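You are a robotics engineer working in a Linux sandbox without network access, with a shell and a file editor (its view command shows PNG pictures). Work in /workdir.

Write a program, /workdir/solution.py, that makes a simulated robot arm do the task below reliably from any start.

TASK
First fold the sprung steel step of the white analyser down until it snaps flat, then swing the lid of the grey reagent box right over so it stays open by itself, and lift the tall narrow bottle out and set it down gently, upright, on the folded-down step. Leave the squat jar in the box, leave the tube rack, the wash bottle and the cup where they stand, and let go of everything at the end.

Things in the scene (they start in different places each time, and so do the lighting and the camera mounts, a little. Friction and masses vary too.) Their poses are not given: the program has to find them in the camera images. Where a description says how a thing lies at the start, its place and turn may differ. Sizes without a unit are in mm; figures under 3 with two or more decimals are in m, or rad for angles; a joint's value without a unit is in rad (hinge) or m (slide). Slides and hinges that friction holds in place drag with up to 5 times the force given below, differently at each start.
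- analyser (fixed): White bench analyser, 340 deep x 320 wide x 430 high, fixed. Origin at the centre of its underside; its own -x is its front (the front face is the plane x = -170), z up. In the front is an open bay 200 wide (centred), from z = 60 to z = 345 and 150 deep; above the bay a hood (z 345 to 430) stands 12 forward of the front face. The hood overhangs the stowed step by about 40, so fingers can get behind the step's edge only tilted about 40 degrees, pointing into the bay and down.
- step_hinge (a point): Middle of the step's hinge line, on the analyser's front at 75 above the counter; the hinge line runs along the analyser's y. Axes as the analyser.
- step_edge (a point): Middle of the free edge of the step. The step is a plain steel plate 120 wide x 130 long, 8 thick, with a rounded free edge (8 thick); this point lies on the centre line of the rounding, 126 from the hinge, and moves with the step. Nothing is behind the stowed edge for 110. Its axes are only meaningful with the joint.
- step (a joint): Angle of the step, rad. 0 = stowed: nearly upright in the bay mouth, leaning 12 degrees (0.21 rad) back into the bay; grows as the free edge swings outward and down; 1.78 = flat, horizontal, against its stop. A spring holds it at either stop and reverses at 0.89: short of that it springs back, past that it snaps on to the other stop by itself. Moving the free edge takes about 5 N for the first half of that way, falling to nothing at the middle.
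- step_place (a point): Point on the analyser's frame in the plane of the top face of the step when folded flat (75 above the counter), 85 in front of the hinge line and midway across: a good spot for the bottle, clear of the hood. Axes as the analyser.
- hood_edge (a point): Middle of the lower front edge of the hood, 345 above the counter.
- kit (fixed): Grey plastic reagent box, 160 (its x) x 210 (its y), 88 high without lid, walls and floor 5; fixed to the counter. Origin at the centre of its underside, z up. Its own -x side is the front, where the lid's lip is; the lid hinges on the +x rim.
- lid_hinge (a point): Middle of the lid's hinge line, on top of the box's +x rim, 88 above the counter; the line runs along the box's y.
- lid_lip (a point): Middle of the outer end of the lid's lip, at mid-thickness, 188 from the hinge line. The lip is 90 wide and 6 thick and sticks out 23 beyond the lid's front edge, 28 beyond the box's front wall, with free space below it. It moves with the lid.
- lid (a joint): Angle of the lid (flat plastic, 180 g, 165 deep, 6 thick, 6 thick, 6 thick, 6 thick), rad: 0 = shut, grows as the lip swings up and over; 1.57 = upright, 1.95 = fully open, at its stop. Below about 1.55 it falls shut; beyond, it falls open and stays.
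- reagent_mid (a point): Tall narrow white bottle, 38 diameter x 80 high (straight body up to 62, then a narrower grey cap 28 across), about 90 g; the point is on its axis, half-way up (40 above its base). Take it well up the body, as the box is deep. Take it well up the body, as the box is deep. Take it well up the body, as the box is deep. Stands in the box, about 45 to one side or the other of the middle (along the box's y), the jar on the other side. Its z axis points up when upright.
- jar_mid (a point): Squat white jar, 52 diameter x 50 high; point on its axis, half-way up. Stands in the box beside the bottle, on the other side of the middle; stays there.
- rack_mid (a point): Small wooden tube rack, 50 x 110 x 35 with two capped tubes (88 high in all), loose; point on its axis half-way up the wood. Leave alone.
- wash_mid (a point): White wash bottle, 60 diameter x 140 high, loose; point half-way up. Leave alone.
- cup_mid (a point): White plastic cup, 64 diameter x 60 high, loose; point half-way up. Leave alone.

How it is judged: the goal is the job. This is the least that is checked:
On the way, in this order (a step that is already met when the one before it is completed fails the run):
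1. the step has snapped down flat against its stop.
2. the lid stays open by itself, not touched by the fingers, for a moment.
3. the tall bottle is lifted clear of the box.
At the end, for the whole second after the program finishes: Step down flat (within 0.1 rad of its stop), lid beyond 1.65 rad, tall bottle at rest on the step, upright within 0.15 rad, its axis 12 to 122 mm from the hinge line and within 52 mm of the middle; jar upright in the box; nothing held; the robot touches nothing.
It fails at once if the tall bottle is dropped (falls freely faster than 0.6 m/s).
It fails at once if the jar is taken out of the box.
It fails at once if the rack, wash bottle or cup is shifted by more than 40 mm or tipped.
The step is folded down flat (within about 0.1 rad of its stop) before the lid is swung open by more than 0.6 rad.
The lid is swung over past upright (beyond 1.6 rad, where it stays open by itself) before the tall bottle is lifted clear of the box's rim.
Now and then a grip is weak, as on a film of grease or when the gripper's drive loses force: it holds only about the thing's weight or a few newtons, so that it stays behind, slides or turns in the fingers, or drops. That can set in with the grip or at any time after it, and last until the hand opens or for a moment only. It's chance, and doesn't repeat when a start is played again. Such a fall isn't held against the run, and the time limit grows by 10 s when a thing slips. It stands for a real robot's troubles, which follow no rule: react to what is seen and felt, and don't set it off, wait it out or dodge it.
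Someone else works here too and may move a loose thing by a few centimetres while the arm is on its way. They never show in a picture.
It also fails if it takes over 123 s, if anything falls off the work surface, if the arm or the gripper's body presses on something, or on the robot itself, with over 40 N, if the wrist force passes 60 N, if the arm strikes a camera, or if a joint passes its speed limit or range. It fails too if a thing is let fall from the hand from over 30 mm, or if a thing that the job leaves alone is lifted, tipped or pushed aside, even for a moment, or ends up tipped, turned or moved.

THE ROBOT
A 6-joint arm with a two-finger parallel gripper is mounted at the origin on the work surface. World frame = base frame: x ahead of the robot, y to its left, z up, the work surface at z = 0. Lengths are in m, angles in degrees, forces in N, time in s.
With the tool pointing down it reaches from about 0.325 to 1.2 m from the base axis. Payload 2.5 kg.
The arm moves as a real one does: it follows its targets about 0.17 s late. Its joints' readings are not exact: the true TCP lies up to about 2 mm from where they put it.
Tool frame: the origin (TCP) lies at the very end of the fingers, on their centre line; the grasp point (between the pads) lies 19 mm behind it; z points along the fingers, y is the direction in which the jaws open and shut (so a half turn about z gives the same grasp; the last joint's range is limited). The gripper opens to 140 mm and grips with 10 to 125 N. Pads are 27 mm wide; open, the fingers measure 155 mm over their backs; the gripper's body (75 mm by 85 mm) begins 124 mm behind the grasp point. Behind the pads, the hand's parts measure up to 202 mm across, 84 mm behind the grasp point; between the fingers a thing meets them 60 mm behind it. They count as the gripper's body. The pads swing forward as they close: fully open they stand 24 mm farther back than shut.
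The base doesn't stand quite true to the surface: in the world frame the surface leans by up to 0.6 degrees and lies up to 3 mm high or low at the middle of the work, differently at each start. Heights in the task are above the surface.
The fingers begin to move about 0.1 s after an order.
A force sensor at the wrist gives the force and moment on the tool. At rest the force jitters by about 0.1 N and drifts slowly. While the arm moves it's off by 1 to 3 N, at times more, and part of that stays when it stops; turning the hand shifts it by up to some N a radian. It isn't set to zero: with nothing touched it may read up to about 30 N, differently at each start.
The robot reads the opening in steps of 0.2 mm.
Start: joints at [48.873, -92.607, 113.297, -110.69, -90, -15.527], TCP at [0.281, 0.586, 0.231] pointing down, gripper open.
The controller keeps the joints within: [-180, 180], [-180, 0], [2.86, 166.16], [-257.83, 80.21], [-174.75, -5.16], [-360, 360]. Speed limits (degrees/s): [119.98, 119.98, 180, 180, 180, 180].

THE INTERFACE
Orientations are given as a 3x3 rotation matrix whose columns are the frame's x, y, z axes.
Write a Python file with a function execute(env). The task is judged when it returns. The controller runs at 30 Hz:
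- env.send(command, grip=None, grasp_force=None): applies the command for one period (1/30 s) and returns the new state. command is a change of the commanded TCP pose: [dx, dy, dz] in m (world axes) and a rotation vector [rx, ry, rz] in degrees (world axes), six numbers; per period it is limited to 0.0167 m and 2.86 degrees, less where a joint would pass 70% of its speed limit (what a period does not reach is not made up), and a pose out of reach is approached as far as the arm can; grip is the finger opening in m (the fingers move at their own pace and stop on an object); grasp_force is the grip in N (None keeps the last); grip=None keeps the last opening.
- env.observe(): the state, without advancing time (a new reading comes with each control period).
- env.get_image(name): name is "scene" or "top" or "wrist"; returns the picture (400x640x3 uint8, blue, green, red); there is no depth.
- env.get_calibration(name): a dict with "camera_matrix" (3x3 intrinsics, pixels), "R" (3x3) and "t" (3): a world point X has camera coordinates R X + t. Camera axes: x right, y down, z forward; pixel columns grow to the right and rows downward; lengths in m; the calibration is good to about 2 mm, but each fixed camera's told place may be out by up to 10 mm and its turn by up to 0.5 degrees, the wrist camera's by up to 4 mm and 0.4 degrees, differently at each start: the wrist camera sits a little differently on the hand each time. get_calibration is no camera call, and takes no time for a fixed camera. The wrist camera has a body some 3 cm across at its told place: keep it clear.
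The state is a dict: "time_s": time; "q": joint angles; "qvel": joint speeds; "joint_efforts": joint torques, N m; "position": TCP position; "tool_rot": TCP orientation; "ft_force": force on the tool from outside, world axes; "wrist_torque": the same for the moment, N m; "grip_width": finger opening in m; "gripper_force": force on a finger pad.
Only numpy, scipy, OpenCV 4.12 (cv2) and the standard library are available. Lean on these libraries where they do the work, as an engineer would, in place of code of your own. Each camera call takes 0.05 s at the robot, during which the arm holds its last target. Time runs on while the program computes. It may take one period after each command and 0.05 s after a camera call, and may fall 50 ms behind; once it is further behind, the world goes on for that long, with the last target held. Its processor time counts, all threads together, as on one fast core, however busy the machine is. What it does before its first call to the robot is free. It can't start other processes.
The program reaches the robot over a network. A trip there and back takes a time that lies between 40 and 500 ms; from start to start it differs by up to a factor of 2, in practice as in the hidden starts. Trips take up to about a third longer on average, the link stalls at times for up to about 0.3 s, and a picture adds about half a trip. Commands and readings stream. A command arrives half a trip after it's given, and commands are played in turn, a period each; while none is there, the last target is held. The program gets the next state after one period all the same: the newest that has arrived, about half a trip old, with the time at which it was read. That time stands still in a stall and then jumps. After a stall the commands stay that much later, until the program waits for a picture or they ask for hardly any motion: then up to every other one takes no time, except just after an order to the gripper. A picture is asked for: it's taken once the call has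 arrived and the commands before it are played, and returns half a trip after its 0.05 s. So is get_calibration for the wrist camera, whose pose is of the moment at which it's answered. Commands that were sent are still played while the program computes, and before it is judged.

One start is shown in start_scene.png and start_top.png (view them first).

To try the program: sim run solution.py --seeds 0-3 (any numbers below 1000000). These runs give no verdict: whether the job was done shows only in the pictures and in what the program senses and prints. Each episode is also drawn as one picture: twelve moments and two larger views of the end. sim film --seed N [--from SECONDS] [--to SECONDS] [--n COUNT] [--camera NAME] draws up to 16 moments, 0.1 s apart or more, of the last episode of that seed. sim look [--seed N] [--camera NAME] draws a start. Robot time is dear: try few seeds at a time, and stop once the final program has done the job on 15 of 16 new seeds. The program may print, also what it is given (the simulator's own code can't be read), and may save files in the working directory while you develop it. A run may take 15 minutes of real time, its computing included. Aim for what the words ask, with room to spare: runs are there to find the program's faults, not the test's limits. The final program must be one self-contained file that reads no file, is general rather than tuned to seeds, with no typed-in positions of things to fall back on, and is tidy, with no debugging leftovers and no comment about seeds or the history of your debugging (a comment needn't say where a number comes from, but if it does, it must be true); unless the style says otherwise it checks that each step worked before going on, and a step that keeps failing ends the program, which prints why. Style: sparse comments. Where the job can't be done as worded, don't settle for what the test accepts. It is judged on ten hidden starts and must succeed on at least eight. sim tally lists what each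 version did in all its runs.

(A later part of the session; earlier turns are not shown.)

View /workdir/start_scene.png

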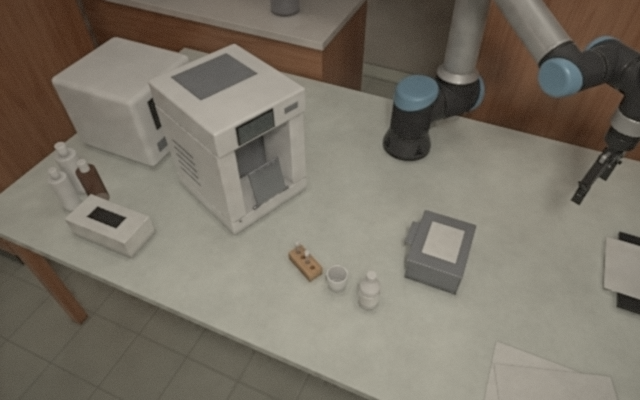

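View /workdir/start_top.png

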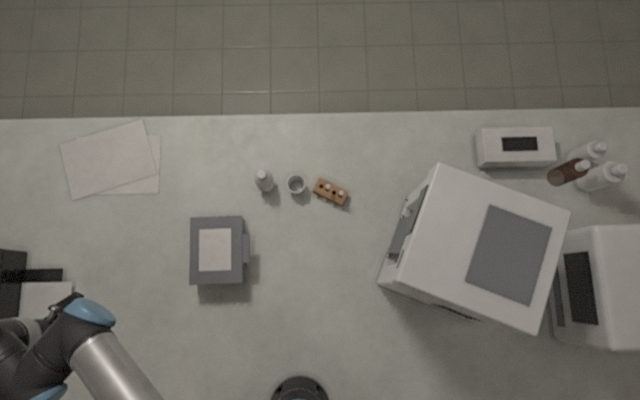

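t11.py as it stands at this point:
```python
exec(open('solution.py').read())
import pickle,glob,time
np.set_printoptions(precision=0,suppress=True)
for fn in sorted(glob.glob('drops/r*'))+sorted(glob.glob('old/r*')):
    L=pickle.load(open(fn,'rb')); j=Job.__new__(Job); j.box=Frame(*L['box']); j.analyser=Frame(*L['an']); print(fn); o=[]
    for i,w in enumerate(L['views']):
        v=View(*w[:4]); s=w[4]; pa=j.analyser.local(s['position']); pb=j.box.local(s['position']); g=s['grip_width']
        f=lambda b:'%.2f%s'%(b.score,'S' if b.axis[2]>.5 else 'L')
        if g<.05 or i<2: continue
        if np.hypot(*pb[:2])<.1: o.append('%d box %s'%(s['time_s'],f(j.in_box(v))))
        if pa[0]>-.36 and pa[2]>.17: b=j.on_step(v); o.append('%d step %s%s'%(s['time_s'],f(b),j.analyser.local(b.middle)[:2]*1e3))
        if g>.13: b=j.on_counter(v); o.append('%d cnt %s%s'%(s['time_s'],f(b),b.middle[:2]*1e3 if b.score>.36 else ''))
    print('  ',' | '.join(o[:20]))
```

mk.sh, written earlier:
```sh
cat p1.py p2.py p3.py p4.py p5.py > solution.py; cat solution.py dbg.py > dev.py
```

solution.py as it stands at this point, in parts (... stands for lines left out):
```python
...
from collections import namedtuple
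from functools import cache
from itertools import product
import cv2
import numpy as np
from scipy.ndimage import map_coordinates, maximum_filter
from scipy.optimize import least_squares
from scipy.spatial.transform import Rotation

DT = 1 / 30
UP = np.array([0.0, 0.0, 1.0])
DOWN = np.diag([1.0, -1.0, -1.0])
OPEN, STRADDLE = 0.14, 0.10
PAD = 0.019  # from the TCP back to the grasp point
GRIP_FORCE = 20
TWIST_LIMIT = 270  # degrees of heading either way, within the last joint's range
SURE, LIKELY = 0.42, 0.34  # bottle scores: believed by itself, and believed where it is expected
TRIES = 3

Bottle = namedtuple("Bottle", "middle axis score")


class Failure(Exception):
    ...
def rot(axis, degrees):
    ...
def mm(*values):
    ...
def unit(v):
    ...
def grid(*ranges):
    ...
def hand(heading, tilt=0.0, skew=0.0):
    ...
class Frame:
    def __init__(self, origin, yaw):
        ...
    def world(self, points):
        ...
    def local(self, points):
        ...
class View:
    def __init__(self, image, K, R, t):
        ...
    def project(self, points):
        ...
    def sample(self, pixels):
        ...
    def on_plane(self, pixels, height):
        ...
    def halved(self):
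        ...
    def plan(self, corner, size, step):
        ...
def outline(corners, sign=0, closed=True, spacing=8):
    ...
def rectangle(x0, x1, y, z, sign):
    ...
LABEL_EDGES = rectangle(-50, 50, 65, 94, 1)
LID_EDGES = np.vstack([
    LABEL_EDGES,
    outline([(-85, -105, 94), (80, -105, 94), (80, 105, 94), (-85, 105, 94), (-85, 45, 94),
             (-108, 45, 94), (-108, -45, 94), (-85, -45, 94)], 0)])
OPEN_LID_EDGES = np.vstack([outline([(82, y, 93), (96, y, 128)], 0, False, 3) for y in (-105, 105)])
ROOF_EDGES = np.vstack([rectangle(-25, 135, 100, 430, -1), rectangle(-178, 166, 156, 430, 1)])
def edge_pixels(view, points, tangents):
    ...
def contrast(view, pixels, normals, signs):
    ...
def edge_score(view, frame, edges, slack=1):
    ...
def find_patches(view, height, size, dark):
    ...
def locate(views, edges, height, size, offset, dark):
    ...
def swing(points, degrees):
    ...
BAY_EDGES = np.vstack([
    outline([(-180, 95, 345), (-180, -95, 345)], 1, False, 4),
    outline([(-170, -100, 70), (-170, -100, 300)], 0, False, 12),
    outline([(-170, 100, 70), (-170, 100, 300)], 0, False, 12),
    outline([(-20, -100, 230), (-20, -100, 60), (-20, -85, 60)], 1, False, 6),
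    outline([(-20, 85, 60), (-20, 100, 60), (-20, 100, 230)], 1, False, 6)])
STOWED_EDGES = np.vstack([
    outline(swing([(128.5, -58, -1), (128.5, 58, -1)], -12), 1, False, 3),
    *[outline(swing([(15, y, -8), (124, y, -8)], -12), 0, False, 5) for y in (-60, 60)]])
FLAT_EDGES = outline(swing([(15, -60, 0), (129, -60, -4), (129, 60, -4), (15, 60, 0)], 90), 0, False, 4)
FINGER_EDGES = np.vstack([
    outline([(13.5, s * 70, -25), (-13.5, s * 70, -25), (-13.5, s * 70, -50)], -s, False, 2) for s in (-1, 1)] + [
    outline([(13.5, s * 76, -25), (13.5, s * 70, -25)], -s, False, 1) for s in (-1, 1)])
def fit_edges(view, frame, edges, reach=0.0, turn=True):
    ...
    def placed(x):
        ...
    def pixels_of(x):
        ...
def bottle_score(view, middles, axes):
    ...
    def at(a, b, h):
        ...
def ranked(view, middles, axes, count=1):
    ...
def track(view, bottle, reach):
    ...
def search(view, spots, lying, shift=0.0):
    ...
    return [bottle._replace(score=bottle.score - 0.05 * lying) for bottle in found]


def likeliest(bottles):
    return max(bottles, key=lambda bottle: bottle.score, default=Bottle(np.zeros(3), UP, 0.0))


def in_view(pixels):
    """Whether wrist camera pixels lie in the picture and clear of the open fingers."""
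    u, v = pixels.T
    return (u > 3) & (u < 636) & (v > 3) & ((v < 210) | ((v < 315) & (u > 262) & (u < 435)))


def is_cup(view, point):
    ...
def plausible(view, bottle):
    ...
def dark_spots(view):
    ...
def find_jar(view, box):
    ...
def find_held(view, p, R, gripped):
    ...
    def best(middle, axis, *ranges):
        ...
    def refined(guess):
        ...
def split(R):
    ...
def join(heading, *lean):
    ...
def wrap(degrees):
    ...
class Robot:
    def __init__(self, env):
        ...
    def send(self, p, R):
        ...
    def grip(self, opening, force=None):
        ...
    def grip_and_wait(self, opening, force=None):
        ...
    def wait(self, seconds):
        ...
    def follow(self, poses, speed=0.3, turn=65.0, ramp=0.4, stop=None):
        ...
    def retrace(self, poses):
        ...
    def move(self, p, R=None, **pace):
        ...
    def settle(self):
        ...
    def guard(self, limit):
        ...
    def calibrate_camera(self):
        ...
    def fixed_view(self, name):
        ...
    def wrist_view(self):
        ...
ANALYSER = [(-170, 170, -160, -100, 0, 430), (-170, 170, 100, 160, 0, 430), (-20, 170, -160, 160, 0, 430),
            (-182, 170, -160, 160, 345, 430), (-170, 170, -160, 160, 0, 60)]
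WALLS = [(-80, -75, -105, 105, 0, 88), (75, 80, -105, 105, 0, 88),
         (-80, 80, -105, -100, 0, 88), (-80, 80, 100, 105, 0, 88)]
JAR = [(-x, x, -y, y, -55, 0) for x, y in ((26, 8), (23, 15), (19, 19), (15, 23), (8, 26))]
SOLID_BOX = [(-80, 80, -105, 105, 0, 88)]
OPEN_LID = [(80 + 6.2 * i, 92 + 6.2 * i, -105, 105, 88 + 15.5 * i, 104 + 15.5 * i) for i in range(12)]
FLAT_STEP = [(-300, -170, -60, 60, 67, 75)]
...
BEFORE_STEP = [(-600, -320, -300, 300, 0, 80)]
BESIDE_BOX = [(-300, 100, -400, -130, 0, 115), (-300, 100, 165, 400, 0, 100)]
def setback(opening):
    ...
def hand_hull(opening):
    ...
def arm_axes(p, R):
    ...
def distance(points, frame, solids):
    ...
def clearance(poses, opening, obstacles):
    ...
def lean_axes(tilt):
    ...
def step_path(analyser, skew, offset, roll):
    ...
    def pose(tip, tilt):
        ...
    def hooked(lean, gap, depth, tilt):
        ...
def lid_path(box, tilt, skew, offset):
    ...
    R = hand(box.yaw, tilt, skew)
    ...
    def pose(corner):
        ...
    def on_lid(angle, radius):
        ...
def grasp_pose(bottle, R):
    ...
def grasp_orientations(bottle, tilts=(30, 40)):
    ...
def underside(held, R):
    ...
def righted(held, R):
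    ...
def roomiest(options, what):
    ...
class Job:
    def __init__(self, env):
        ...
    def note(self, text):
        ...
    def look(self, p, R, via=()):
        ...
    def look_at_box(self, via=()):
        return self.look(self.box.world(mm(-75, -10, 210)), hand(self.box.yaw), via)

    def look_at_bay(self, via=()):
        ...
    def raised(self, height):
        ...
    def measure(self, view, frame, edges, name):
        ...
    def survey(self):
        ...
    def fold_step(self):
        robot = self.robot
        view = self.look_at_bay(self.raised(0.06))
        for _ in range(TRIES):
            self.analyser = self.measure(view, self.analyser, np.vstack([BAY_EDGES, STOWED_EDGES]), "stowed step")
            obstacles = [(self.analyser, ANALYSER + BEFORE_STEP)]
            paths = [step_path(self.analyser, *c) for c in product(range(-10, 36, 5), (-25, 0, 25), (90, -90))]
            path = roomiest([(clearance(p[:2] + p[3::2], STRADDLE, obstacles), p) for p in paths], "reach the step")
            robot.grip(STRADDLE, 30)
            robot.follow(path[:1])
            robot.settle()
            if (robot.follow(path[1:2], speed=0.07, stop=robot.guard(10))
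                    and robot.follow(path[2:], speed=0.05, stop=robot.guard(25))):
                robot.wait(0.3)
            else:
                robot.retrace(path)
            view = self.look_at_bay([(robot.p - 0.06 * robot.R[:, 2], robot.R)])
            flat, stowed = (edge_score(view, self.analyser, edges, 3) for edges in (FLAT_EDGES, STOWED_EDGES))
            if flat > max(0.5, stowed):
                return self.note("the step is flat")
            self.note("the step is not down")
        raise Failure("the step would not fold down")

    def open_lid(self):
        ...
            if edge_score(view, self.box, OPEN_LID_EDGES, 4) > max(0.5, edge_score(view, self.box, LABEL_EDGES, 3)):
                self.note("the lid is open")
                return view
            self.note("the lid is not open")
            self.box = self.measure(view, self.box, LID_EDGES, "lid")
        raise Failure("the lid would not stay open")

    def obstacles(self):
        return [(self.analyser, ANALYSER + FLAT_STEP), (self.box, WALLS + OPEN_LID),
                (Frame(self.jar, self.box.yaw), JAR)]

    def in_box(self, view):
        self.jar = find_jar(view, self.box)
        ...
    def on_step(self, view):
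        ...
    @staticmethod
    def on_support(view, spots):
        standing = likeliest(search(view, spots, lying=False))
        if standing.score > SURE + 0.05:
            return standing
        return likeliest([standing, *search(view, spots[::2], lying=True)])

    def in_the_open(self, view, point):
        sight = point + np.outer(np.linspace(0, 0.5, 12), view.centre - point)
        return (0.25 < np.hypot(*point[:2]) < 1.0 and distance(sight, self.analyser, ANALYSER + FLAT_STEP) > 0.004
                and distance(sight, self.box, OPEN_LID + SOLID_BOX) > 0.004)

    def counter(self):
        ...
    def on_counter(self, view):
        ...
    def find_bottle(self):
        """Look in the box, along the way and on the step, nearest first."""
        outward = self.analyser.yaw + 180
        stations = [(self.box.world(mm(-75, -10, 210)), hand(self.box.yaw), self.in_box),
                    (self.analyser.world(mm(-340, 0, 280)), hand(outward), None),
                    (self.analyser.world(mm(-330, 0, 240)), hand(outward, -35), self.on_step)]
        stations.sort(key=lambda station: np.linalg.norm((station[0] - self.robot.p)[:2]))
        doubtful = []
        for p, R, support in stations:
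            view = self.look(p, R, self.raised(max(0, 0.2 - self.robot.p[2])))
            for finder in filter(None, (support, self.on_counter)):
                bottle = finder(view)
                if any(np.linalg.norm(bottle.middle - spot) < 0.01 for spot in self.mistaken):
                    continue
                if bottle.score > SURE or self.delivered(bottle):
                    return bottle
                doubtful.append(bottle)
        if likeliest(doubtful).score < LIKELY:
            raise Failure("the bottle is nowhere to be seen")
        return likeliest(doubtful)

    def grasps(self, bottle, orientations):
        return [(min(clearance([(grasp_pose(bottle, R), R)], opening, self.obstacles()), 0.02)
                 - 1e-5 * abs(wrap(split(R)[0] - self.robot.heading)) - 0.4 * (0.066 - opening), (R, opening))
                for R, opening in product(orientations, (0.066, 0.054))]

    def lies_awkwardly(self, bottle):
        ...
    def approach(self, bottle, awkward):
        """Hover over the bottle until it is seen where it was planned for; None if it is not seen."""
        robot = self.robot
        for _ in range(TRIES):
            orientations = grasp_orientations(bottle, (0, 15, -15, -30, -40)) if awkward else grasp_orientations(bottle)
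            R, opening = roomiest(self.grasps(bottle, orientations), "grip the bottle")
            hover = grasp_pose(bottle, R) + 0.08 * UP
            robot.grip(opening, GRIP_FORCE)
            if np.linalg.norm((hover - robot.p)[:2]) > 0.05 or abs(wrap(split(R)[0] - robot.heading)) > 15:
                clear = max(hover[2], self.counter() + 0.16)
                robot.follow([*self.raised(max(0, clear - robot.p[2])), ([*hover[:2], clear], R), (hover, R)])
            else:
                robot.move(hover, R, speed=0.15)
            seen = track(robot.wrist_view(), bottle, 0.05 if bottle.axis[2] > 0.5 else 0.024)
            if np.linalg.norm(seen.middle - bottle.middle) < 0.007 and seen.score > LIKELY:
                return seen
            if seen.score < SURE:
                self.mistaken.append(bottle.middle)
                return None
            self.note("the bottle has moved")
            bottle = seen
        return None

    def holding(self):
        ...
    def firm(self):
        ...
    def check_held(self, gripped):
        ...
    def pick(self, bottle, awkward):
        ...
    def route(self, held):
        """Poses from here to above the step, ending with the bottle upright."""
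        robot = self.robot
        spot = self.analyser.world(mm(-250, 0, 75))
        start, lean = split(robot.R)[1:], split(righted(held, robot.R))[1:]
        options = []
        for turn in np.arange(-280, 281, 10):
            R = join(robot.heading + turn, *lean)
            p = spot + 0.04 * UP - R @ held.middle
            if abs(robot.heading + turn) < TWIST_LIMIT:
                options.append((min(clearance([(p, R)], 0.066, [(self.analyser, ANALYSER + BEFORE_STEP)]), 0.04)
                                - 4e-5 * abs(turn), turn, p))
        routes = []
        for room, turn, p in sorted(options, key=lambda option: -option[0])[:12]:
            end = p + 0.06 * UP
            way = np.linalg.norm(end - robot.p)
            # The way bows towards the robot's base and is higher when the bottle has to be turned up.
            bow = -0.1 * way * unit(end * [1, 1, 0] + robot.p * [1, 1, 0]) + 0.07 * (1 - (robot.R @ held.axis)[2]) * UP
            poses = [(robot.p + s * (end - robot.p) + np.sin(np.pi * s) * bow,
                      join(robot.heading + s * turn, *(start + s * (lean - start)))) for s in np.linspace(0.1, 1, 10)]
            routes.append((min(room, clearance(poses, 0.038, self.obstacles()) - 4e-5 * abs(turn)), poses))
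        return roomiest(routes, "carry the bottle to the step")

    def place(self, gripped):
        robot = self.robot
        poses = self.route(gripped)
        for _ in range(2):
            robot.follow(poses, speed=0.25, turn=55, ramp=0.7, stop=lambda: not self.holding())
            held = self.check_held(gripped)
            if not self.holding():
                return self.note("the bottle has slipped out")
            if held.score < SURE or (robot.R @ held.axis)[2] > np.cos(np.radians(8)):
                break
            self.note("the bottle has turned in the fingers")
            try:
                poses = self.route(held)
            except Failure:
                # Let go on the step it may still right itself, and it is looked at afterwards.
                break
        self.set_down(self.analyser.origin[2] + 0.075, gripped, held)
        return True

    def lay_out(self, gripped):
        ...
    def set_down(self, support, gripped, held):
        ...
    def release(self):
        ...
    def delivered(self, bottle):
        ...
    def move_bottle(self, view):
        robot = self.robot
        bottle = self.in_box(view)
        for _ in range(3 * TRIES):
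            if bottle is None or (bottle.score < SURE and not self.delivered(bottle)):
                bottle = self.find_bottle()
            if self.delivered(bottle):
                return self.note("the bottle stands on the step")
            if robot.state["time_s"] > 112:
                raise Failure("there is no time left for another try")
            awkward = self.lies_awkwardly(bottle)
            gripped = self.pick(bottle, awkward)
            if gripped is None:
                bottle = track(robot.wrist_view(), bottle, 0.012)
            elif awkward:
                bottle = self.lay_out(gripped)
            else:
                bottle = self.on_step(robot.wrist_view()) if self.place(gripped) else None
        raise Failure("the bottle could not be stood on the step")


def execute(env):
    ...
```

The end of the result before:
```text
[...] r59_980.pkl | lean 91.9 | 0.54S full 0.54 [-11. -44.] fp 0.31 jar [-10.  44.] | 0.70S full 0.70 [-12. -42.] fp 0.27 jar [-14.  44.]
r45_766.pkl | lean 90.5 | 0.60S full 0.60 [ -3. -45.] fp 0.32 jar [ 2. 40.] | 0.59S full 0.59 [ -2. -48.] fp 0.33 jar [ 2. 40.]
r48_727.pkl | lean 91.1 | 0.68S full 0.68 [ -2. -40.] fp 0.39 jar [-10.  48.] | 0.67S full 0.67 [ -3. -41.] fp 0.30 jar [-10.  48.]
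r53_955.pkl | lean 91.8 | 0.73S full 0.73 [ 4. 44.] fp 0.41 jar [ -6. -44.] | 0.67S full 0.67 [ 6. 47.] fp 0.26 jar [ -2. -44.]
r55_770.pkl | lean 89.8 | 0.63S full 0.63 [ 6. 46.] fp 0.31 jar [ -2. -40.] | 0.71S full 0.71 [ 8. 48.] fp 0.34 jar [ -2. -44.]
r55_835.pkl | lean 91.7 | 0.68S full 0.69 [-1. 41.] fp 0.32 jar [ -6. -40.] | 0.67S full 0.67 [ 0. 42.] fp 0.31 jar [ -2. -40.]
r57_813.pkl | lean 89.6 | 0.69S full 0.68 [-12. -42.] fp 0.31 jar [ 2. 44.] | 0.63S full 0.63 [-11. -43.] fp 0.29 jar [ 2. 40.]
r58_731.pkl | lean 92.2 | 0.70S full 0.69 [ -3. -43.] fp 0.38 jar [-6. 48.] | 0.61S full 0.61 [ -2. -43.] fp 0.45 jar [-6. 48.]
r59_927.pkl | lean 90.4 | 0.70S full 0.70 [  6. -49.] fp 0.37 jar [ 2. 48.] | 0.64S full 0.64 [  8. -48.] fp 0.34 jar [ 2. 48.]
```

```bash
cd /workdir; python3 - <<'E'
s=open('p2.py').read()
s+='''

def step_lean(view, analyser):
    """Degrees from upright of a step that is nearly flat, from where its rounded edge shows."""
    leans, evidence = np.arange(68, 100, 0.5), []
    for lean in leans:
        edge = outline(swing([(125, -56, 0), (125, 56, 0)], lean), 0, False, 3)
        pixels, normals = edge_pixels(view, analyser.world(edge[:, :3]), edge[:, 3:6] @ analyser.axes.T)
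        evidence.append(np.median(contrast(view, pixels, normals, 1)) ** 2 + 1e-9)
    return np.average(leans, weights=evidence)
'''
open('p2.py','w').write(s)
s=open('p4.py').read()
a=s.index("WALLS ="); b=s.index("JAR =")
s=s[:a]+'''# The walls are thickened outwards, so that they cannot slip between the points that stand for the hand.
WALLS = [(-110, -75, -135, 135, 0, 88), (75, 110, -135, 135, 0, 88),
         (-110, 110, -135, -100, 0, 88), (-110, 110, 100, 135, 0, 88)]
'''+s[b:]
open('p4.py','w').write(s)
s=open('p5.py').read()
s=s.replace('''            if flat > max(0.5, stowed):
                return self.note("the step is flat")
''','''            if stowed < 0.55 and flat > 0.3:
                lean = step_lean(view, self.analyser)
                if lean < 84.3:
                    raise Failure(f"the step rests on something, about {90 - lean:.0f} degrees short of flat")
                return self.note("the step is flat")
''')
a=s.index("    def obstacles"); b=s.index("    def in_the_open")
s=s[:a]+'''    def obstacles(self, target=None):
        inside = target is not None and distance(target[None], self.box, SOLID_BOX) < 0
        return [(self.analyser, ANALYSER + FLAT_STEP), (self.box, OPEN_LID + (WALLS if inside else SOLID_BOX)),
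                (Frame(self.jar, self.box.yaw), JAR)]

    def in_box(self, view, may_lie=True):
        self.jar = find_jar(view, self.box)

        def fits(bottle):
            ends = self.box.local(bottle.middle + np.outer([-0.04, 0.04], bottle.axis))
            return (np.abs(ends[:, :2]) < [0.079, 0.104]).all() and np.linalg.norm((bottle.middle - self.jar)[:2]) > 0.036

        return on_support(view, self.box, mm(0, 0, 5), (0.056, 0.08), may_lie, fits)

    def on_step(self, view):
        return on_support(view, self.analyser, mm(-238, 0, 75), (0.06, 0.06))

    def box_stations(self):
        """From above, and at a slant, which shows the dark side of the cap when its top is in glare."""
        return [(self.box.world(mm(-75, -10, 210)), hand(self.box.yaw)),
                (self.box.world(mm(0, 0, 170)), hand(self.box.yaw + 90, -25))]

'''+s[b:]
s=s.replace("return self.look(self.box.world(mm(-75, -10, 210)), hand(self.box.yaw), via)","return self.look(*self.box_stations()[0], via)")
s=s.replace("stations = [(self.box.world(mm(-75, -10, 210)), hand(self.box.yaw), self.in_box),","stations = [*[(p, R, self.in_box) for p, R in self.box_stations()],")
s=s.replace("opening, self.obstacles()), 0.02)","opening, self.obstacles(bottle.middle)), 0.02)")
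s=s.replace("if np.linalg.norm(seen.middle - bottle.middle) < 0.007 and seen.score > LIKELY:","if np.linalg.norm(seen.middle - bottle.middle) < 0.007 and seen.score > SURE:")
s=s.replace('''        bottle = self.in_box(view)
''','''        bottle = self.in_box(view, may_lie=False)
        if bottle.score < CLEAR:
            bottle = self.in_box(self.look(*self.box_stations()[1]), may_lie=False)
''')
s=s.replace("            if seen.score < SURE:\n                self.mistaken","            if seen.score < CLEAR:\n                self.mistaken")
s=s.replace("and seen.score > SURE:\n                return seen","and seen.score > LIKELY + 0.04:\n                return seen")
open('p5.py','w').write(s)
s=open('p2b.py').read()
s=s.replace('''def in_view(''','''def on_support(view, frame, centre, reach, may_lie=True, fits=lambda bottle: True):
    """The likeliest bottle within `reach` (x, y) of a point on a level support, given in the frame."""
    def spots(step):
        return frame.world(centre + grid((reach[0], step), (reach[1], step), (0, 1)))

    middles = spots(0.002) + 0.04 * UP
    found = [track(view, guess, 0.002) for guess in ranked(view, middles, np.tile(UP, (len(middles), 1)), 6)]
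    if may_lie and likeliest(filter(fits, found)).score < CLEAR:
        found += search(view, spots(0.005), lying=True)
    return likeliest(filter(fits, found))


def in_view(''')
open('p2b.py','w').write(s)
s=open('p1.py').read()
s=s.replace("SURE, LIKELY = 0.42, 0.34  # bottle scores: believed by itself, and believed where it is expected","CLEAR, SURE, LIKELY = 0.48, 0.42, 0.34  # bottle scores: beyond doubt, worth acting on, enough where expected")
open('p1.py','w').write(s)
E
sed -i 's/and seen.score > LIKELY + 0.04:/and seen.score > (LIKELY if bottle.axis[2] > 0.5 else SURE):/' p5.py
python3 - <<'E'
s=open('/workdir/p5.py').read()
s=s.replace('''            seen = track(robot.wrist_view(), bottle, 0.05 if bottle.axis[2] > 0.5 else 0.024)
            if np.linalg.norm(seen.middle - bottle.middle) < 0.007 and seen.score > (LIKELY if bottle.axis[2] > 0.5 else SURE):''','''            reach, enough = (0.05, LIKELY) if bottle.axis[2] > 0.5 else (0.024, SURE)
            seen = track(robot.wrist_view(), bottle, reach)
            if np.linalg.norm(seen.middle - bottle.middle) < 0.007 and seen.score > enough:''')
open('/workdir/p5.py','w').write(s)
E
sh mk.sh; cat > t17.py <<'E'
exec(open('solution.py').read())
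import pickle,glob
for fn in sorted(glob.glob('d/r*')+glob.glob('drops/r*')+glob.glob('old/r*')):
    L=pickle.load(open(fn,'rb')); an=Frame(*L['an']); V=[View(*w[:4]) for w in L['views']]
    print(fn[-11:],[[round(float(edge_score(v,an,E,3)),2) for E in (FLAT_EDGES,STOWED_EDGES)] for v in V[1:3]])
E
python3 t17.py; python3 t11.py | cut -c1-330; python3 t8.py | grep -v "^-\?[01] \(pick\|awk\).*route"; python3 t8.py | grep "^-\?1" | cut -d' ' -f3 | sort -n | head -3; awk 'length>120' solution.py
```

```text
r50_902.pkl [[0.12, 0.88], [0.98, 0.12]]
r53_986.pkl [[0.2, 0.92], [0.63, 0.17]]
r57_885.pkl [[0.13, 0.89], [0.96, 0.25]]
r48_751.pkl [[0.16, 0.93], [0.84, 0.24]]
r50_718.pkl [[0.15, 0.96], [0.16, 0.91]]
r50_958.pkl [[0.12, 0.94], [0.93, 0.17]]
r53_875.pkl [[0.23, 0.96], [0.9, 0.25]]
r54_754.pkl [[0.19, 1.0], [0.88, 0.18]]
r55_823.pkl [[0.16, 0.99], [0.94, 0.16]]
r59_980.pkl [[0.12, 0.97], [0.93, 0.25]]
r45_766.pkl [[0.12, 0.94], [0.91, 0.21]]
r48_727.pkl [[0.11, 0.93], [0.94, 0.28]]
r53_955.pkl [[0.12, 0.94], [0.9, 0.2]]
r55_770.pkl [[0.24, 0.96], [0.92, 0.24]]
r55_835.pkl [[0.11, 0.93], [0.89, 0.15]]
r57_813.pkl [[0.15, 0.96], [0.86, 0.19]]
r58_731.pkl [[0.11, 0.91], [0.99, 0.19]]
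r59_927.pkl [[0.11, 0.97], [0.95, 0.22]]
drops/r48_751.pkl
   20 step 0.38L[-281.   10.] | 20 cnt 0.30L | 33 box 0.73S | 33 cnt 0.20S | 36 box 0.73S | 51 step 0.48S[-285.  -55.] | 51 cnt 0.39S[ 683. -118.] | 54 step 0.50S[-285.  -55.] | 73 step 0.39S[-250.    1.]
drops/r50_718.pkl
   18 step 0.28L[-173.  -56.] | 18 cnt 0.00S | 30 step 0.26L[-170.  -59.] | 30 cnt 0.33L | 42 box 0.29L | 42 cnt 0.21S | 53 box 0.65S | 53 cnt 0.17S | 56 box 0.56S | 91 step 0.54S[-251.   -0.]
drops/r50_958.pkl
   20 step 0.24L[-294.   18.] | 20 cnt 0.24L | 32 box 0.65S | 32 cnt 0.27L | 36 box 0.63S | 50 step 0.32L[-198.   35.] | 50 cnt 0.48L[433. -48.] | 98 step 0.58S[-252.    1.]
drops/r53_875.pkl
   19 step 0.33L[-173.   58.] | 19 cnt 0.39S[ 653. -155.] | 31 box 0.70S | 31 cnt 0.00S | 34 box 0.62S
drops/r54_754.pkl
   21 step 0.36L[-286.  -33.] | 21 cnt 0.29S | 33 box 0.70S | 33 cnt 0.25L | 37 box 0.72S | 50 box 0.75L | 50 cnt 0.24L
drops/r55_823.pkl
   19 step 0.35L[-280.  -33.] | 19 cnt 0.31S | 32 box 0.66S | 32 cnt 0.26S | 35 box 0.63S | 48 step 0.29L[-202.  -36.] | 48 cnt 0.47L[544. -56.] | 97 step 0.50S[-250.    1.]
drops/r59_980.pkl
   18 step 0.22L[-172.  -54.] | 18 cnt 0.28L | 30 box 0.54S | 30 cnt 0.22S | 34 box 0.70S | 46 step 0.35L[-194.   35.] | 46 cnt 0.47L[532. -61.] | 120 step 0.55S[-249.   -1.]
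old/r45_766.pkl
   19 step 0.31S[-173.   58.] | 19 cnt 0.25L | 31 box 0.60S | 31 cnt 0.29L | 34 box 0.59S | 52 step 0.59S[-252.   -2.]
old/r48_727.pkl
   19 step 0.31L[-172.  -60.] | 19 cnt 0.27L | 31 box 0.68S | 31 cnt 0.23L | 34 box 0.67S | 53 step 0.64S[-251.   -0.]
old/r53_955.pkl
   19 step 0.35L[-170.   46.] | 19 cnt 0.00S | 31 box 0.73S | 31 cnt 0.36L[679. 211.] | 34 box 0.67S | 53 step 0.59S[-251.   -1.]
old/r55_770.pkl
   20 step 0.33L[-293.   -2.] | 20 cnt 0.35L | 33 box 0.63S | 33 cnt 0.27L | 36 box 0.71S | 58 step 0.53S[-252.   -2.]
old/r55_835.pkl
   19 step 0.22L[-184.  -39.] | 19 cnt 0.22S | 31 box 0.69S | 31 cnt 0.22S | 34 box 0.67S | 34 cnt 0.28L | 38 box 0.63S | 38 cnt 0.21L
old/r57_813.pkl
   18 step 0.31L[-302.   58.] | 18 cnt 0.34S | 29 box 0.68S | 29 cnt 0.20S | 35 box 0.63S | 57 step 0.56S[-250.    2.]
old/r58_731.pkl
   18 step 0.26L[-218.  -63.] | 18 cnt 0.00S | 30 box 0.69S | 30 cnt 0.20S | 33 box 0.61S | 50 step 0.56S[-250.    2.]
old/r59_927.pkl
   19 step 0.33L[-171.  -61.] | 19 cnt 0.26L | 30 box 0.70S | 30 cnt 0.26L | 33 box 0.64S | 33 cnt 0.33L | 37 box 0.69S | 37 cnt 0.27L
-43
-43
-43
            return (np.abs(ends[:, :2]) < [0.079, 0.104]).all() and np.linalg.norm((bottle.middle - self.jar)[:2]) > 0.036
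```

```bash
cd /workdir; python3 - <<'E'
s=open('p5.py').read()
s=s.replace('''            return (np.abs(ends[:, :2]) < [0.079, 0.104]).all() and np.linalg.norm((bottle.middle - self.jar)[:2]) > 0.036''','''            apart = np.linalg.norm((bottle.middle - self.jar)[:2])
            return (np.abs(ends[:, :2]) < [0.079, 0.104]).all() and apart > 0.036''')
s=s.replace('''            else:
                bottle = self.on_step(robot.wrist_view()) if self.place(gripped) else None
''','''            elif self.place(gripped):
                bottle = track(robot.wrist_view(), Bottle(self.analyser.world(PLACE) + 0.04 * UP, UP, 0.0), 0.02)
            else:
                bottle = None
''').replace("spot = self.analyser.world(mm(-250, 0, 75))","spot = self.analyser.world(PLACE)").replace("self.set_down(self.analyser.origin[2] + 0.075,","self.set_down(self.analyser.world(PLACE)[2],")
open('p5.py','w').write(s)
s=open('p1.py').read()
s=s.replace("GRIP_FORCE = 20","PLACE = np.array([-0.25, 0.0, 0.075])  # on the flat step, in the analyser's frame\nGRIP_FORCE = 20")
open('p1.py','w').write(s)
E
sh mk.sh; sim run solution.py --seeds 208,212,215,300-305 | grep -v drawn
```

```text
seed 208: ran (21.57 s, 0.22 s of it while the program computed)
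  peaks (forces smoothed over 0.04 s; joint_speed as a share of its limit): {'wrist_N': 6.91, 'joint_speed': 0.46}
  printed:
    Stopped: the step rests on something, about 10 degrees short of flat
seed 212: ran (56.71 s, 1.31 s of it while the program computed)
  peaks (forces smoothed over 0.04 s; joint_speed as a share of its limit): {'wrist_N': 10.11, 'joint_speed': 0.36}
  printed:
     19.1 s  the step is flat
     30.9 s  the lid is open
     55.3 s  the bottle stands on the step
seed 215: ran (54.78 s, 1.12 s of it while the program computed)
  peaks (forces smoothed over 0.04 s; joint_speed as a share of its limit): {'wrist_N': 10.8, 'joint_speed': 0.35}
  printed:
     19.2 s  the step is flat
     31.1 s  the lid is open
     53.4 s  the bottle stands on the step
seed 300: ran (58.1 s, 1.24 s of it while the program computed)
  peaks (forces smoothed over 0.04 s; joint_speed as a share of its limit): {'wrist_N': 12.87, 'joint_speed': 0.37}
  printed:
     20.4 s  the step is flat
     32.8 s  the lid is open
     56.7 s  the bottle stands on the step
seed 301: ran (57.94 s, 1.13 s of it while the program computed)
  peaks (forces smoothed over 0.04 s; joint_speed as a share of its limit): {'wrist_N': 12.85, 'joint_speed': 0.37}
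  printed:
     20.2 s  the step is flat
     32.4 s  the lid is open
     56.5 s  the bottle stands on the step
seed 302: ran (60.05 s, 1.21 s of it while the program computed)
  peaks (forces smoothed over 0.04 s; joint_speed as a share of its limit): {'wrist_N': 14.66, 'joint_speed': 0.47}
  printed:
     21.4 s  the step is flat
     33.8 s  the lid is open
     58.6 s  the bottle stands on the step
seed 303: ran (54.87 s, 1.16 s of it while the program computed)
  peaks (forces smoothed over 0.04 s; joint_speed as a share of its limit): {'wrist_N': 11.24, 'joint_speed': 0.49}
  printed:
     19.0 s  the step is flat
     31.0 s  the lid is open
     53.5 s  the bottle stands on the step
seed 304: ran (60.95 s, 1.27 s of it while the program computed)
  peaks (forces smoothed over 0.04 s; joint_speed as a share of its limit): {'wrist_N': 11.72, 'joint_speed': 0.46}
  printed:
     19.6 s  the step is flat
     31.6 s  the lid is open
     59.5 s  the bottle stands on the step
seed 305: ran (56.84 s, 1.12 s of it while the program computed)
  peaks (forces smoothed over 0.04 s; joint_speed as a share of its limit): {'wrist_N': 12.37, 'joint_speed': 0.35}
  printed:
     20.1 s  the step is flat
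     32.2 s  the lid is open
     55.4 s  the bottle stands on the step
9 run
```

```bash
cd /workdir; sim run solution.py --seeds 306-315 | grep -v drawn; sim tally | tail -2; python3 -c "
import glob,cv2,numpy as np,os
I=[]
for s in range(300,316):
    im=cv2.imread(max(glob.glob(f'pics/film_*_{s}.png'),key=os.path.getmtime)); a=np.hstack([im[675:975,180:480],cv2.resize(im[450:640,930:1160],(363,300),interpolation=2)]); cv2.putText(a,str(s),(5,290),0,.8,(0,0,255),2); I.append(a)
I+=[I[0]*0]*2
cv2.imwrite('m0.png',cv2.convertScaleAbs(np.vstack([np.hstack(I[i:i+3]) for i in range(0,18,3)]),alpha=1.3))"
```

View /workdir/m0.png

```text
seed 306: ran (58.74 s, 1.07 s of it while the program computed)
  peaks (forces smoothed over 0.04 s; joint_speed as a share of its limit): {'wrist_N': 14.81, 'joint_speed': 0.41}
  printed:
     20.6 s  the step is flat
     33.0 s  the lid is open
     57.3 s  the bottle stands on the step
seed 307: ran (53.36 s, 1.16 s of it while the program computed)
  peaks (forces smoothed over 0.04 s; joint_speed as a share of its limit): {'wrist_N': 10.64, 'joint_speed': 0.42}
  printed:
     19.0 s  the step is flat
     31.0 s  the lid is open
     52.0 s  the bottle stands on the step
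seed 308: ran (61.85 s, 1.31 s of it while the program computed)
  peaks (forces smoothed over 0.04 s; joint_speed as a share of its limit): {'wrist_N': 13.53, 'joint_speed': 0.37}
  printed:
     20.8 s  the step is flat
     33.2 s  the lid is open
     60.4 s  the bottle stands on the step
seed 309: ran (57.02 s, 1.09 s of it while the program computed)
  peaks (forces smoothed over 0.04 s; joint_speed as a share of its limit): {'wrist_N': 11.76, 'joint_speed': 0.37}
  printed:
     19.8 s  the step is flat
     31.8 s  the lid is open
     55.6 s  the bottle stands on the step
seed 310: ran (56.78 s, 1.15 s of it while the program computed)
  peaks (forces smoothed over 0.04 s; joint_speed as a share of its limit): {'wrist_N': 13.71, 'joint_speed': 0.46}
  printed:
     19.6 s  the step is flat
     31.6 s  the lid is open
     55.4 s  the bottle stands on the step
seed 311: ran (56.68 s, 1.1 s of it while the program computed)
  peaks (forces smoothed over 0.04 s; joint_speed as a share of its limit): {'wrist_N': 12.66, 'joint_speed': 0.44}
  printed:
     19.5 s  the step is flat
     31.7 s  the lid is open
     55.3 s  the bottle stands on the step
seed 312: ran (58.61 s, 1.09 s of it while the program computed)
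  peaks (forces smoothed over 0.04 s; joint_speed as a share of its limit): {'wrist_N': 11.81, 'joint_speed': 0.44}
  printed:
     20.5 s  the step is flat
     32.7 s  the lid is open
     57.2 s  the bottle stands on the step
seed 313: ran (54.94 s, 1.1 s of it while the program computed)
  peaks (forces smoothed over 0.04 s; joint_speed as a share of its limit): {'wrist_N': 8.89, 'joint_speed': 0.49}
  printed:
     19.1 s  the step is flat
     31.0 s  the lid is open
     53.5 s  the bottle stands on the step
seed 314: ran (57.65 s, 1.32 s of it while the program computed)
  peaks (forces smoothed over 0.04 s; joint_speed as a share of its limit): {'wrist_N': 10.95, 'joint_speed': 0.36}
  printed:
     19.5 s  the step is flat
     31.5 s  the lid is open
     56.2 s  the bottle stands on the step
seed 315: ran (55.44 s, 1.14 s of it while the program computed)
  peaks (forces smoothed over 0.04 s; joint_speed as a share of its limit): {'wrist_N': 10.95, 'joint_speed': 0.37}
  printed:
     19.0 s  the step is flat
     30.9 s  the lid is open
     54.0 s  the bottle stands on the step
10 run
version 20, devl.py: 1 runs, on seeds 208; peak wrist force 7 N, highest fall 0 mm, largest shift of a thing to be left alone 0 mm
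version 21, solution.py as it stands: 19 runs, on seeds 208,212,215,300-315; peak wrist force 15 N, highest fall 0 mm, largest shift of a thing to be left alone 0 mm
```

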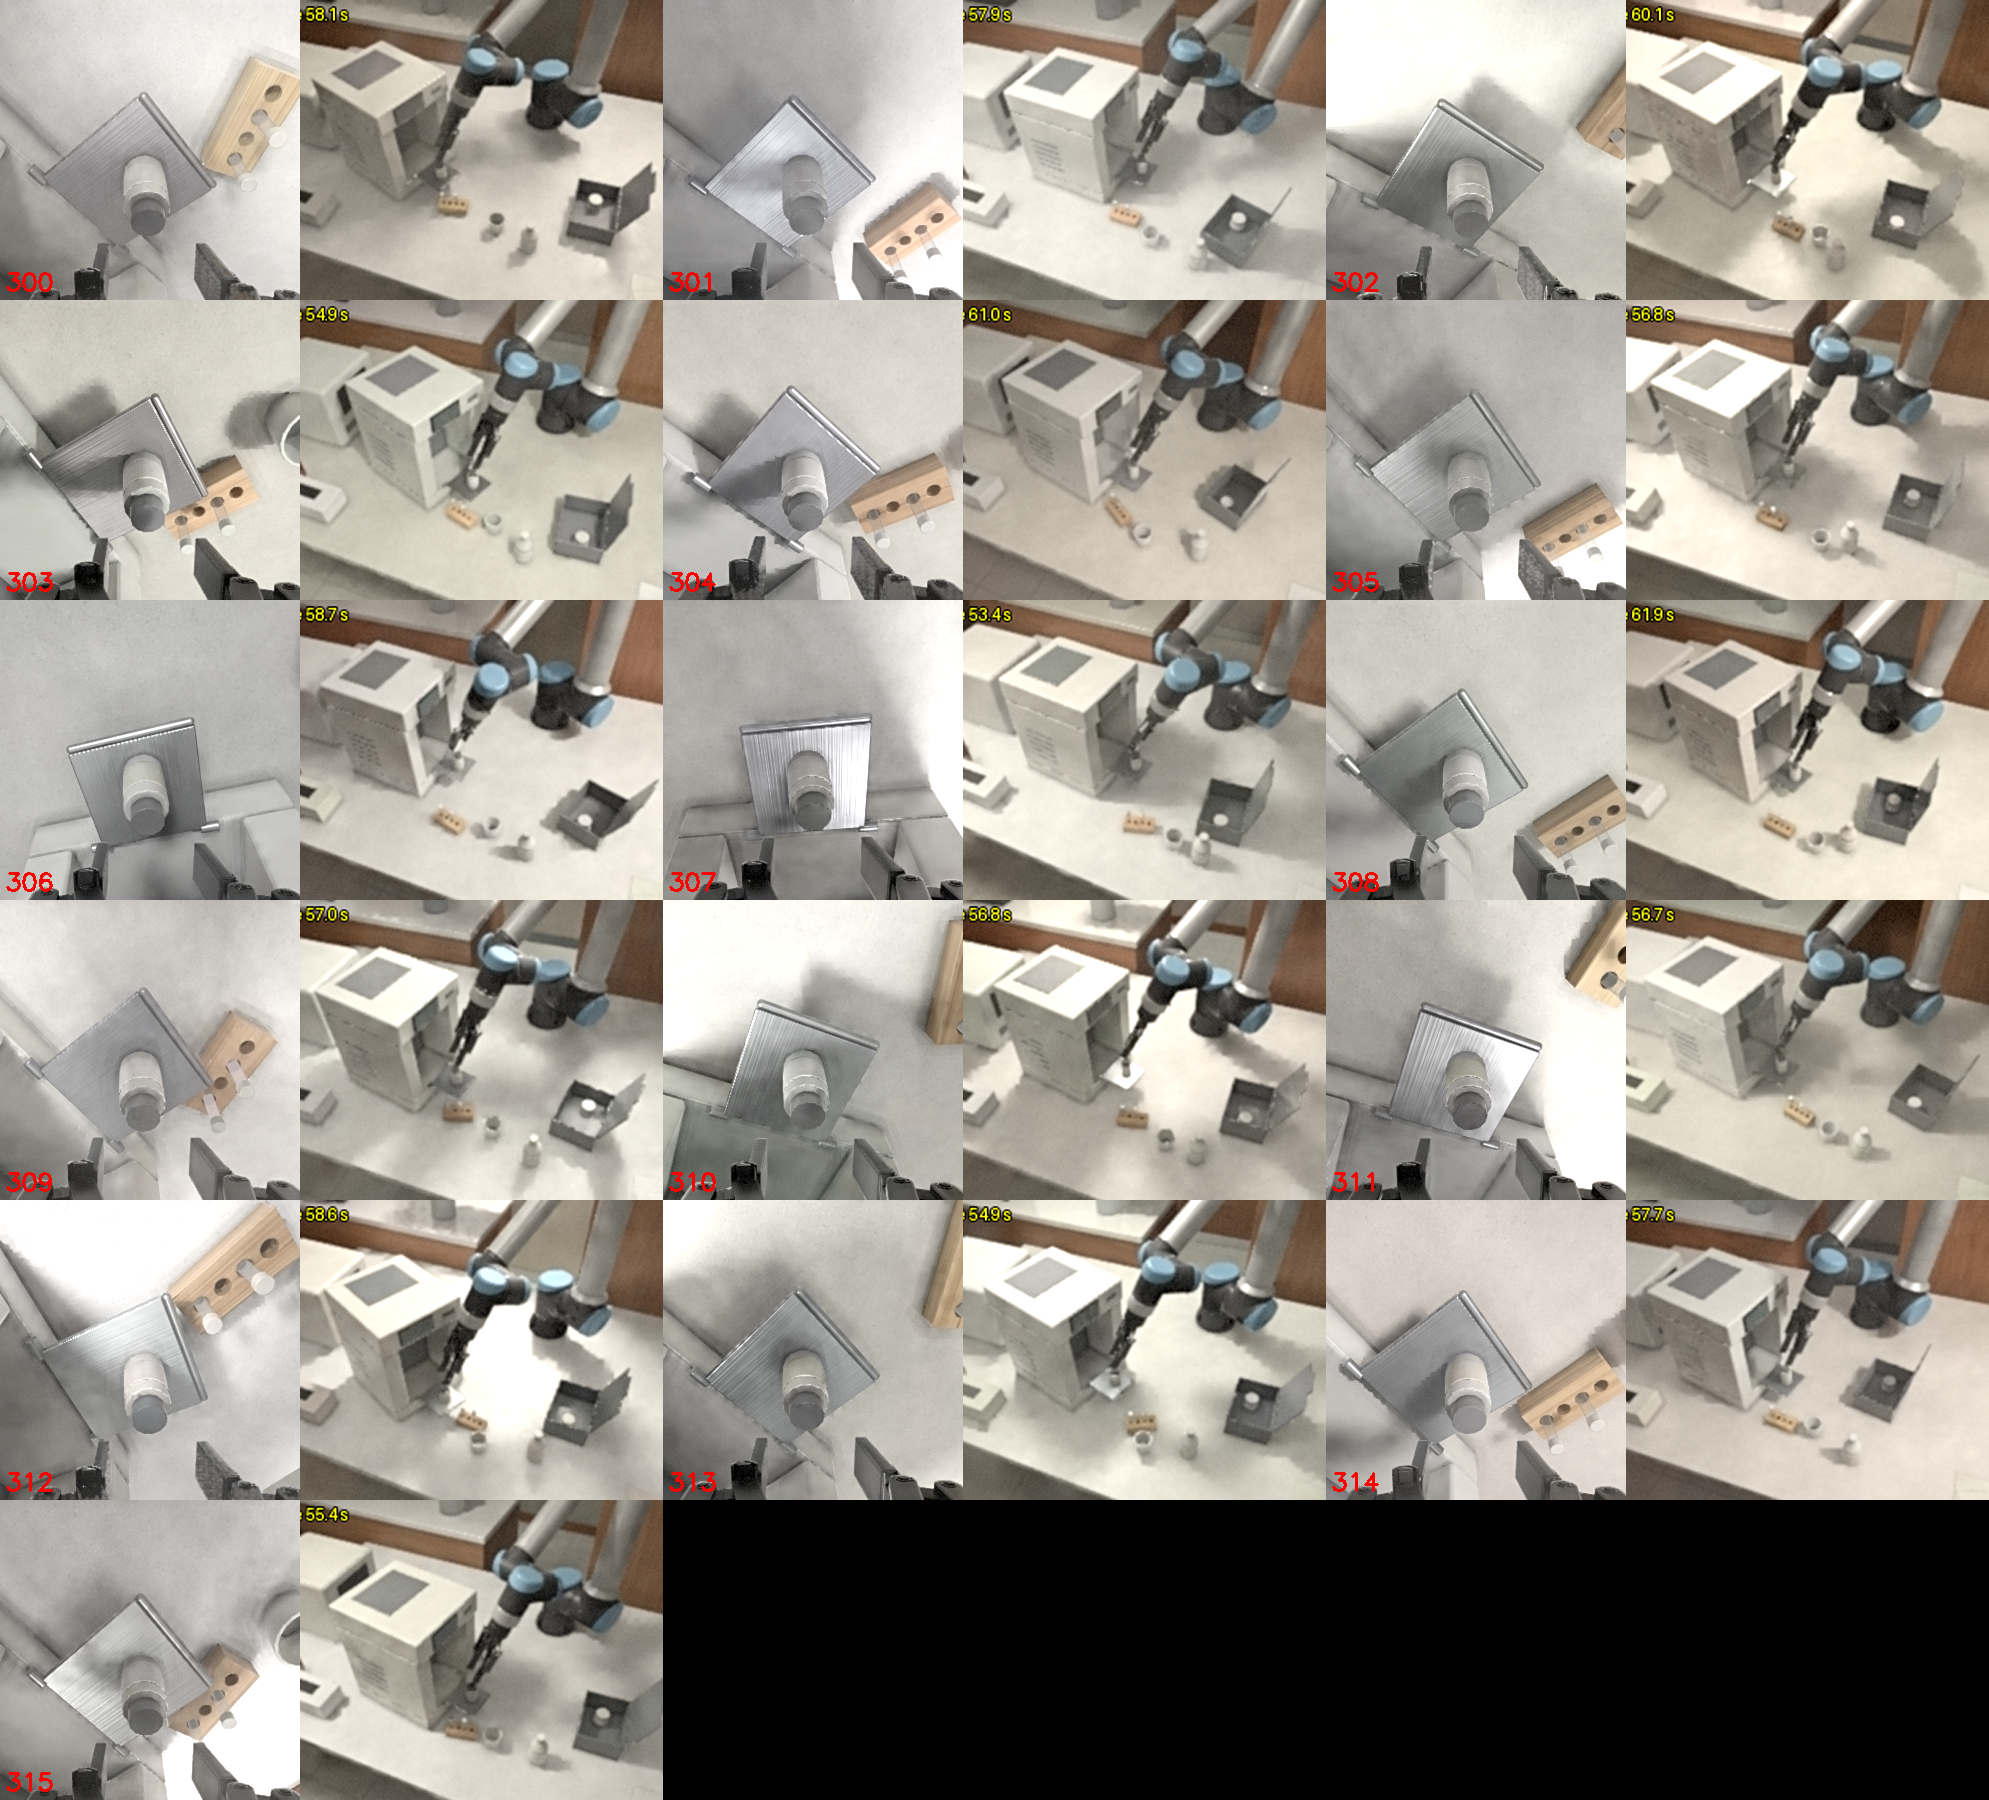

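```bash
cd /workdir; grep -nE "print|seed|pickle|open\(|#" solution.py; wc -l solution.py; sim tally
```

```text
16:PAD = 0.019  # from the TCP back to the grasp point
17:PLACE = np.array([-0.25, 0.0, 0.075])  # on the flat step, in the analyser's frame
19:TWIST_LIMIT = 270  # degrees of heading either way, within the last joint's range
20:CLEAR, SURE, LIKELY = 0.48, 0.42, 0.34  # bottle scores: beyond doubt, worth acting on, enough where expected
63:# ---------------------------------------------------------------- vision
298:    # A lying outline has more ways to match by chance.
382:    # The bigger the change, the more evidence it needs.
387:# ---------------------------------------------------------------- motion
510:# ---------------------------------------------------------------- clearance
512:# Solids as (x0, x1, y0, y1, z0, z1) in mm in their fixture's frame.
515:# The walls are thickened outwards, so that they cannot slip between the points that stand for the hand.
522:# Space kept free because loose things may stand there.
603:    # While the pad meets the step at a shallow angle the edge may only slide towards the tip, or it would wedge.
652:# ---------------------------------------------------------------- the job
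669:        print(f"{self.robot.state['time_s']:5.1f} s  {text}")
782:    def in_the_open(self, view, point):
793:            caps = [c for c in view.on_plane(pixels, self.counter() + cap) if self.in_the_open(view, c)][:16]
797:        return likeliest(b for b in found if plausible(view, b) and self.in_the_open(view, b.middle))
912:            # The way bows towards the robot's base and is higher when the bottle has to be turned up.
933:                # Let go on the step it may still right itself, and it is looked at afterwards.
1030:        print("Stopped:", failure)
1030 solution.py
versions 1-9: 32 runs
version 10, devdrop12.py: 1 runs, on seeds 12; peak wrist force 7 N, highest fall 44 mm, largest shift of a thing to be left alone 0 mm
version 11, devmiss.py: 1 runs, on seeds 13; peak wrist force 6 N, highest fall 0 mm, largest shift of a thing to be left alone 0 mm
version 12, devdrop11.py: 1 runs, on seeds 11; peak wrist force 7 N, highest fall 93 mm, largest shift of a thing to be left alone 0 mm
version 13, devdrop12.py: 1 runs, on seeds 12; peak wrist force 15 N, highest fall 30 mm, largest shift of a thing to be left alone 0 mm
version 14, devdrop11.py: 1 runs, on seeds 11; peak wrist force 7 N, highest fall 103 mm, largest shift of a thing to be left alone 0 mm
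version 15, solution.py: 8 runs, on seeds 100-107; peak wrist force 16 N, highest fall 0 mm, largest shift of a thing to be left alone 0 mm
version 16, dev.py: 1 runs, on seeds 105; peak wrist force 6 N, highest fall 0 mm, largest shift of a thing to be left alone 0 mm
version 17, solution.py: 17 runs, on seeds 105,200-215; peak wrist force 66 N, highest fall 0 mm, largest shift of a thing to be left alone 0 mm
version 18, devl.py: 2 runs, on seeds 212,215; peak wrist force 9 N, highest fall 0 mm, largest shift of a thing to be left alone 0 mm
version 19, dev.py: 1 runs, on seeds 208; peak wrist force 60 N, highest fall 0 mm, largest shift of a thing to be left alone 0 mm
version 20, devl.py: 1 runs, on seeds 208; peak wrist force 7 N, highest fall 0 mm, largest shift of a thing to be left alone 0 mm
version 21, solution.py as it stands: 19 runs, on seeds 208,212,215,300-315; peak wrist force 15 N, highest fall 0 mm, largest shift of a thing to be left alone 0 mm
```

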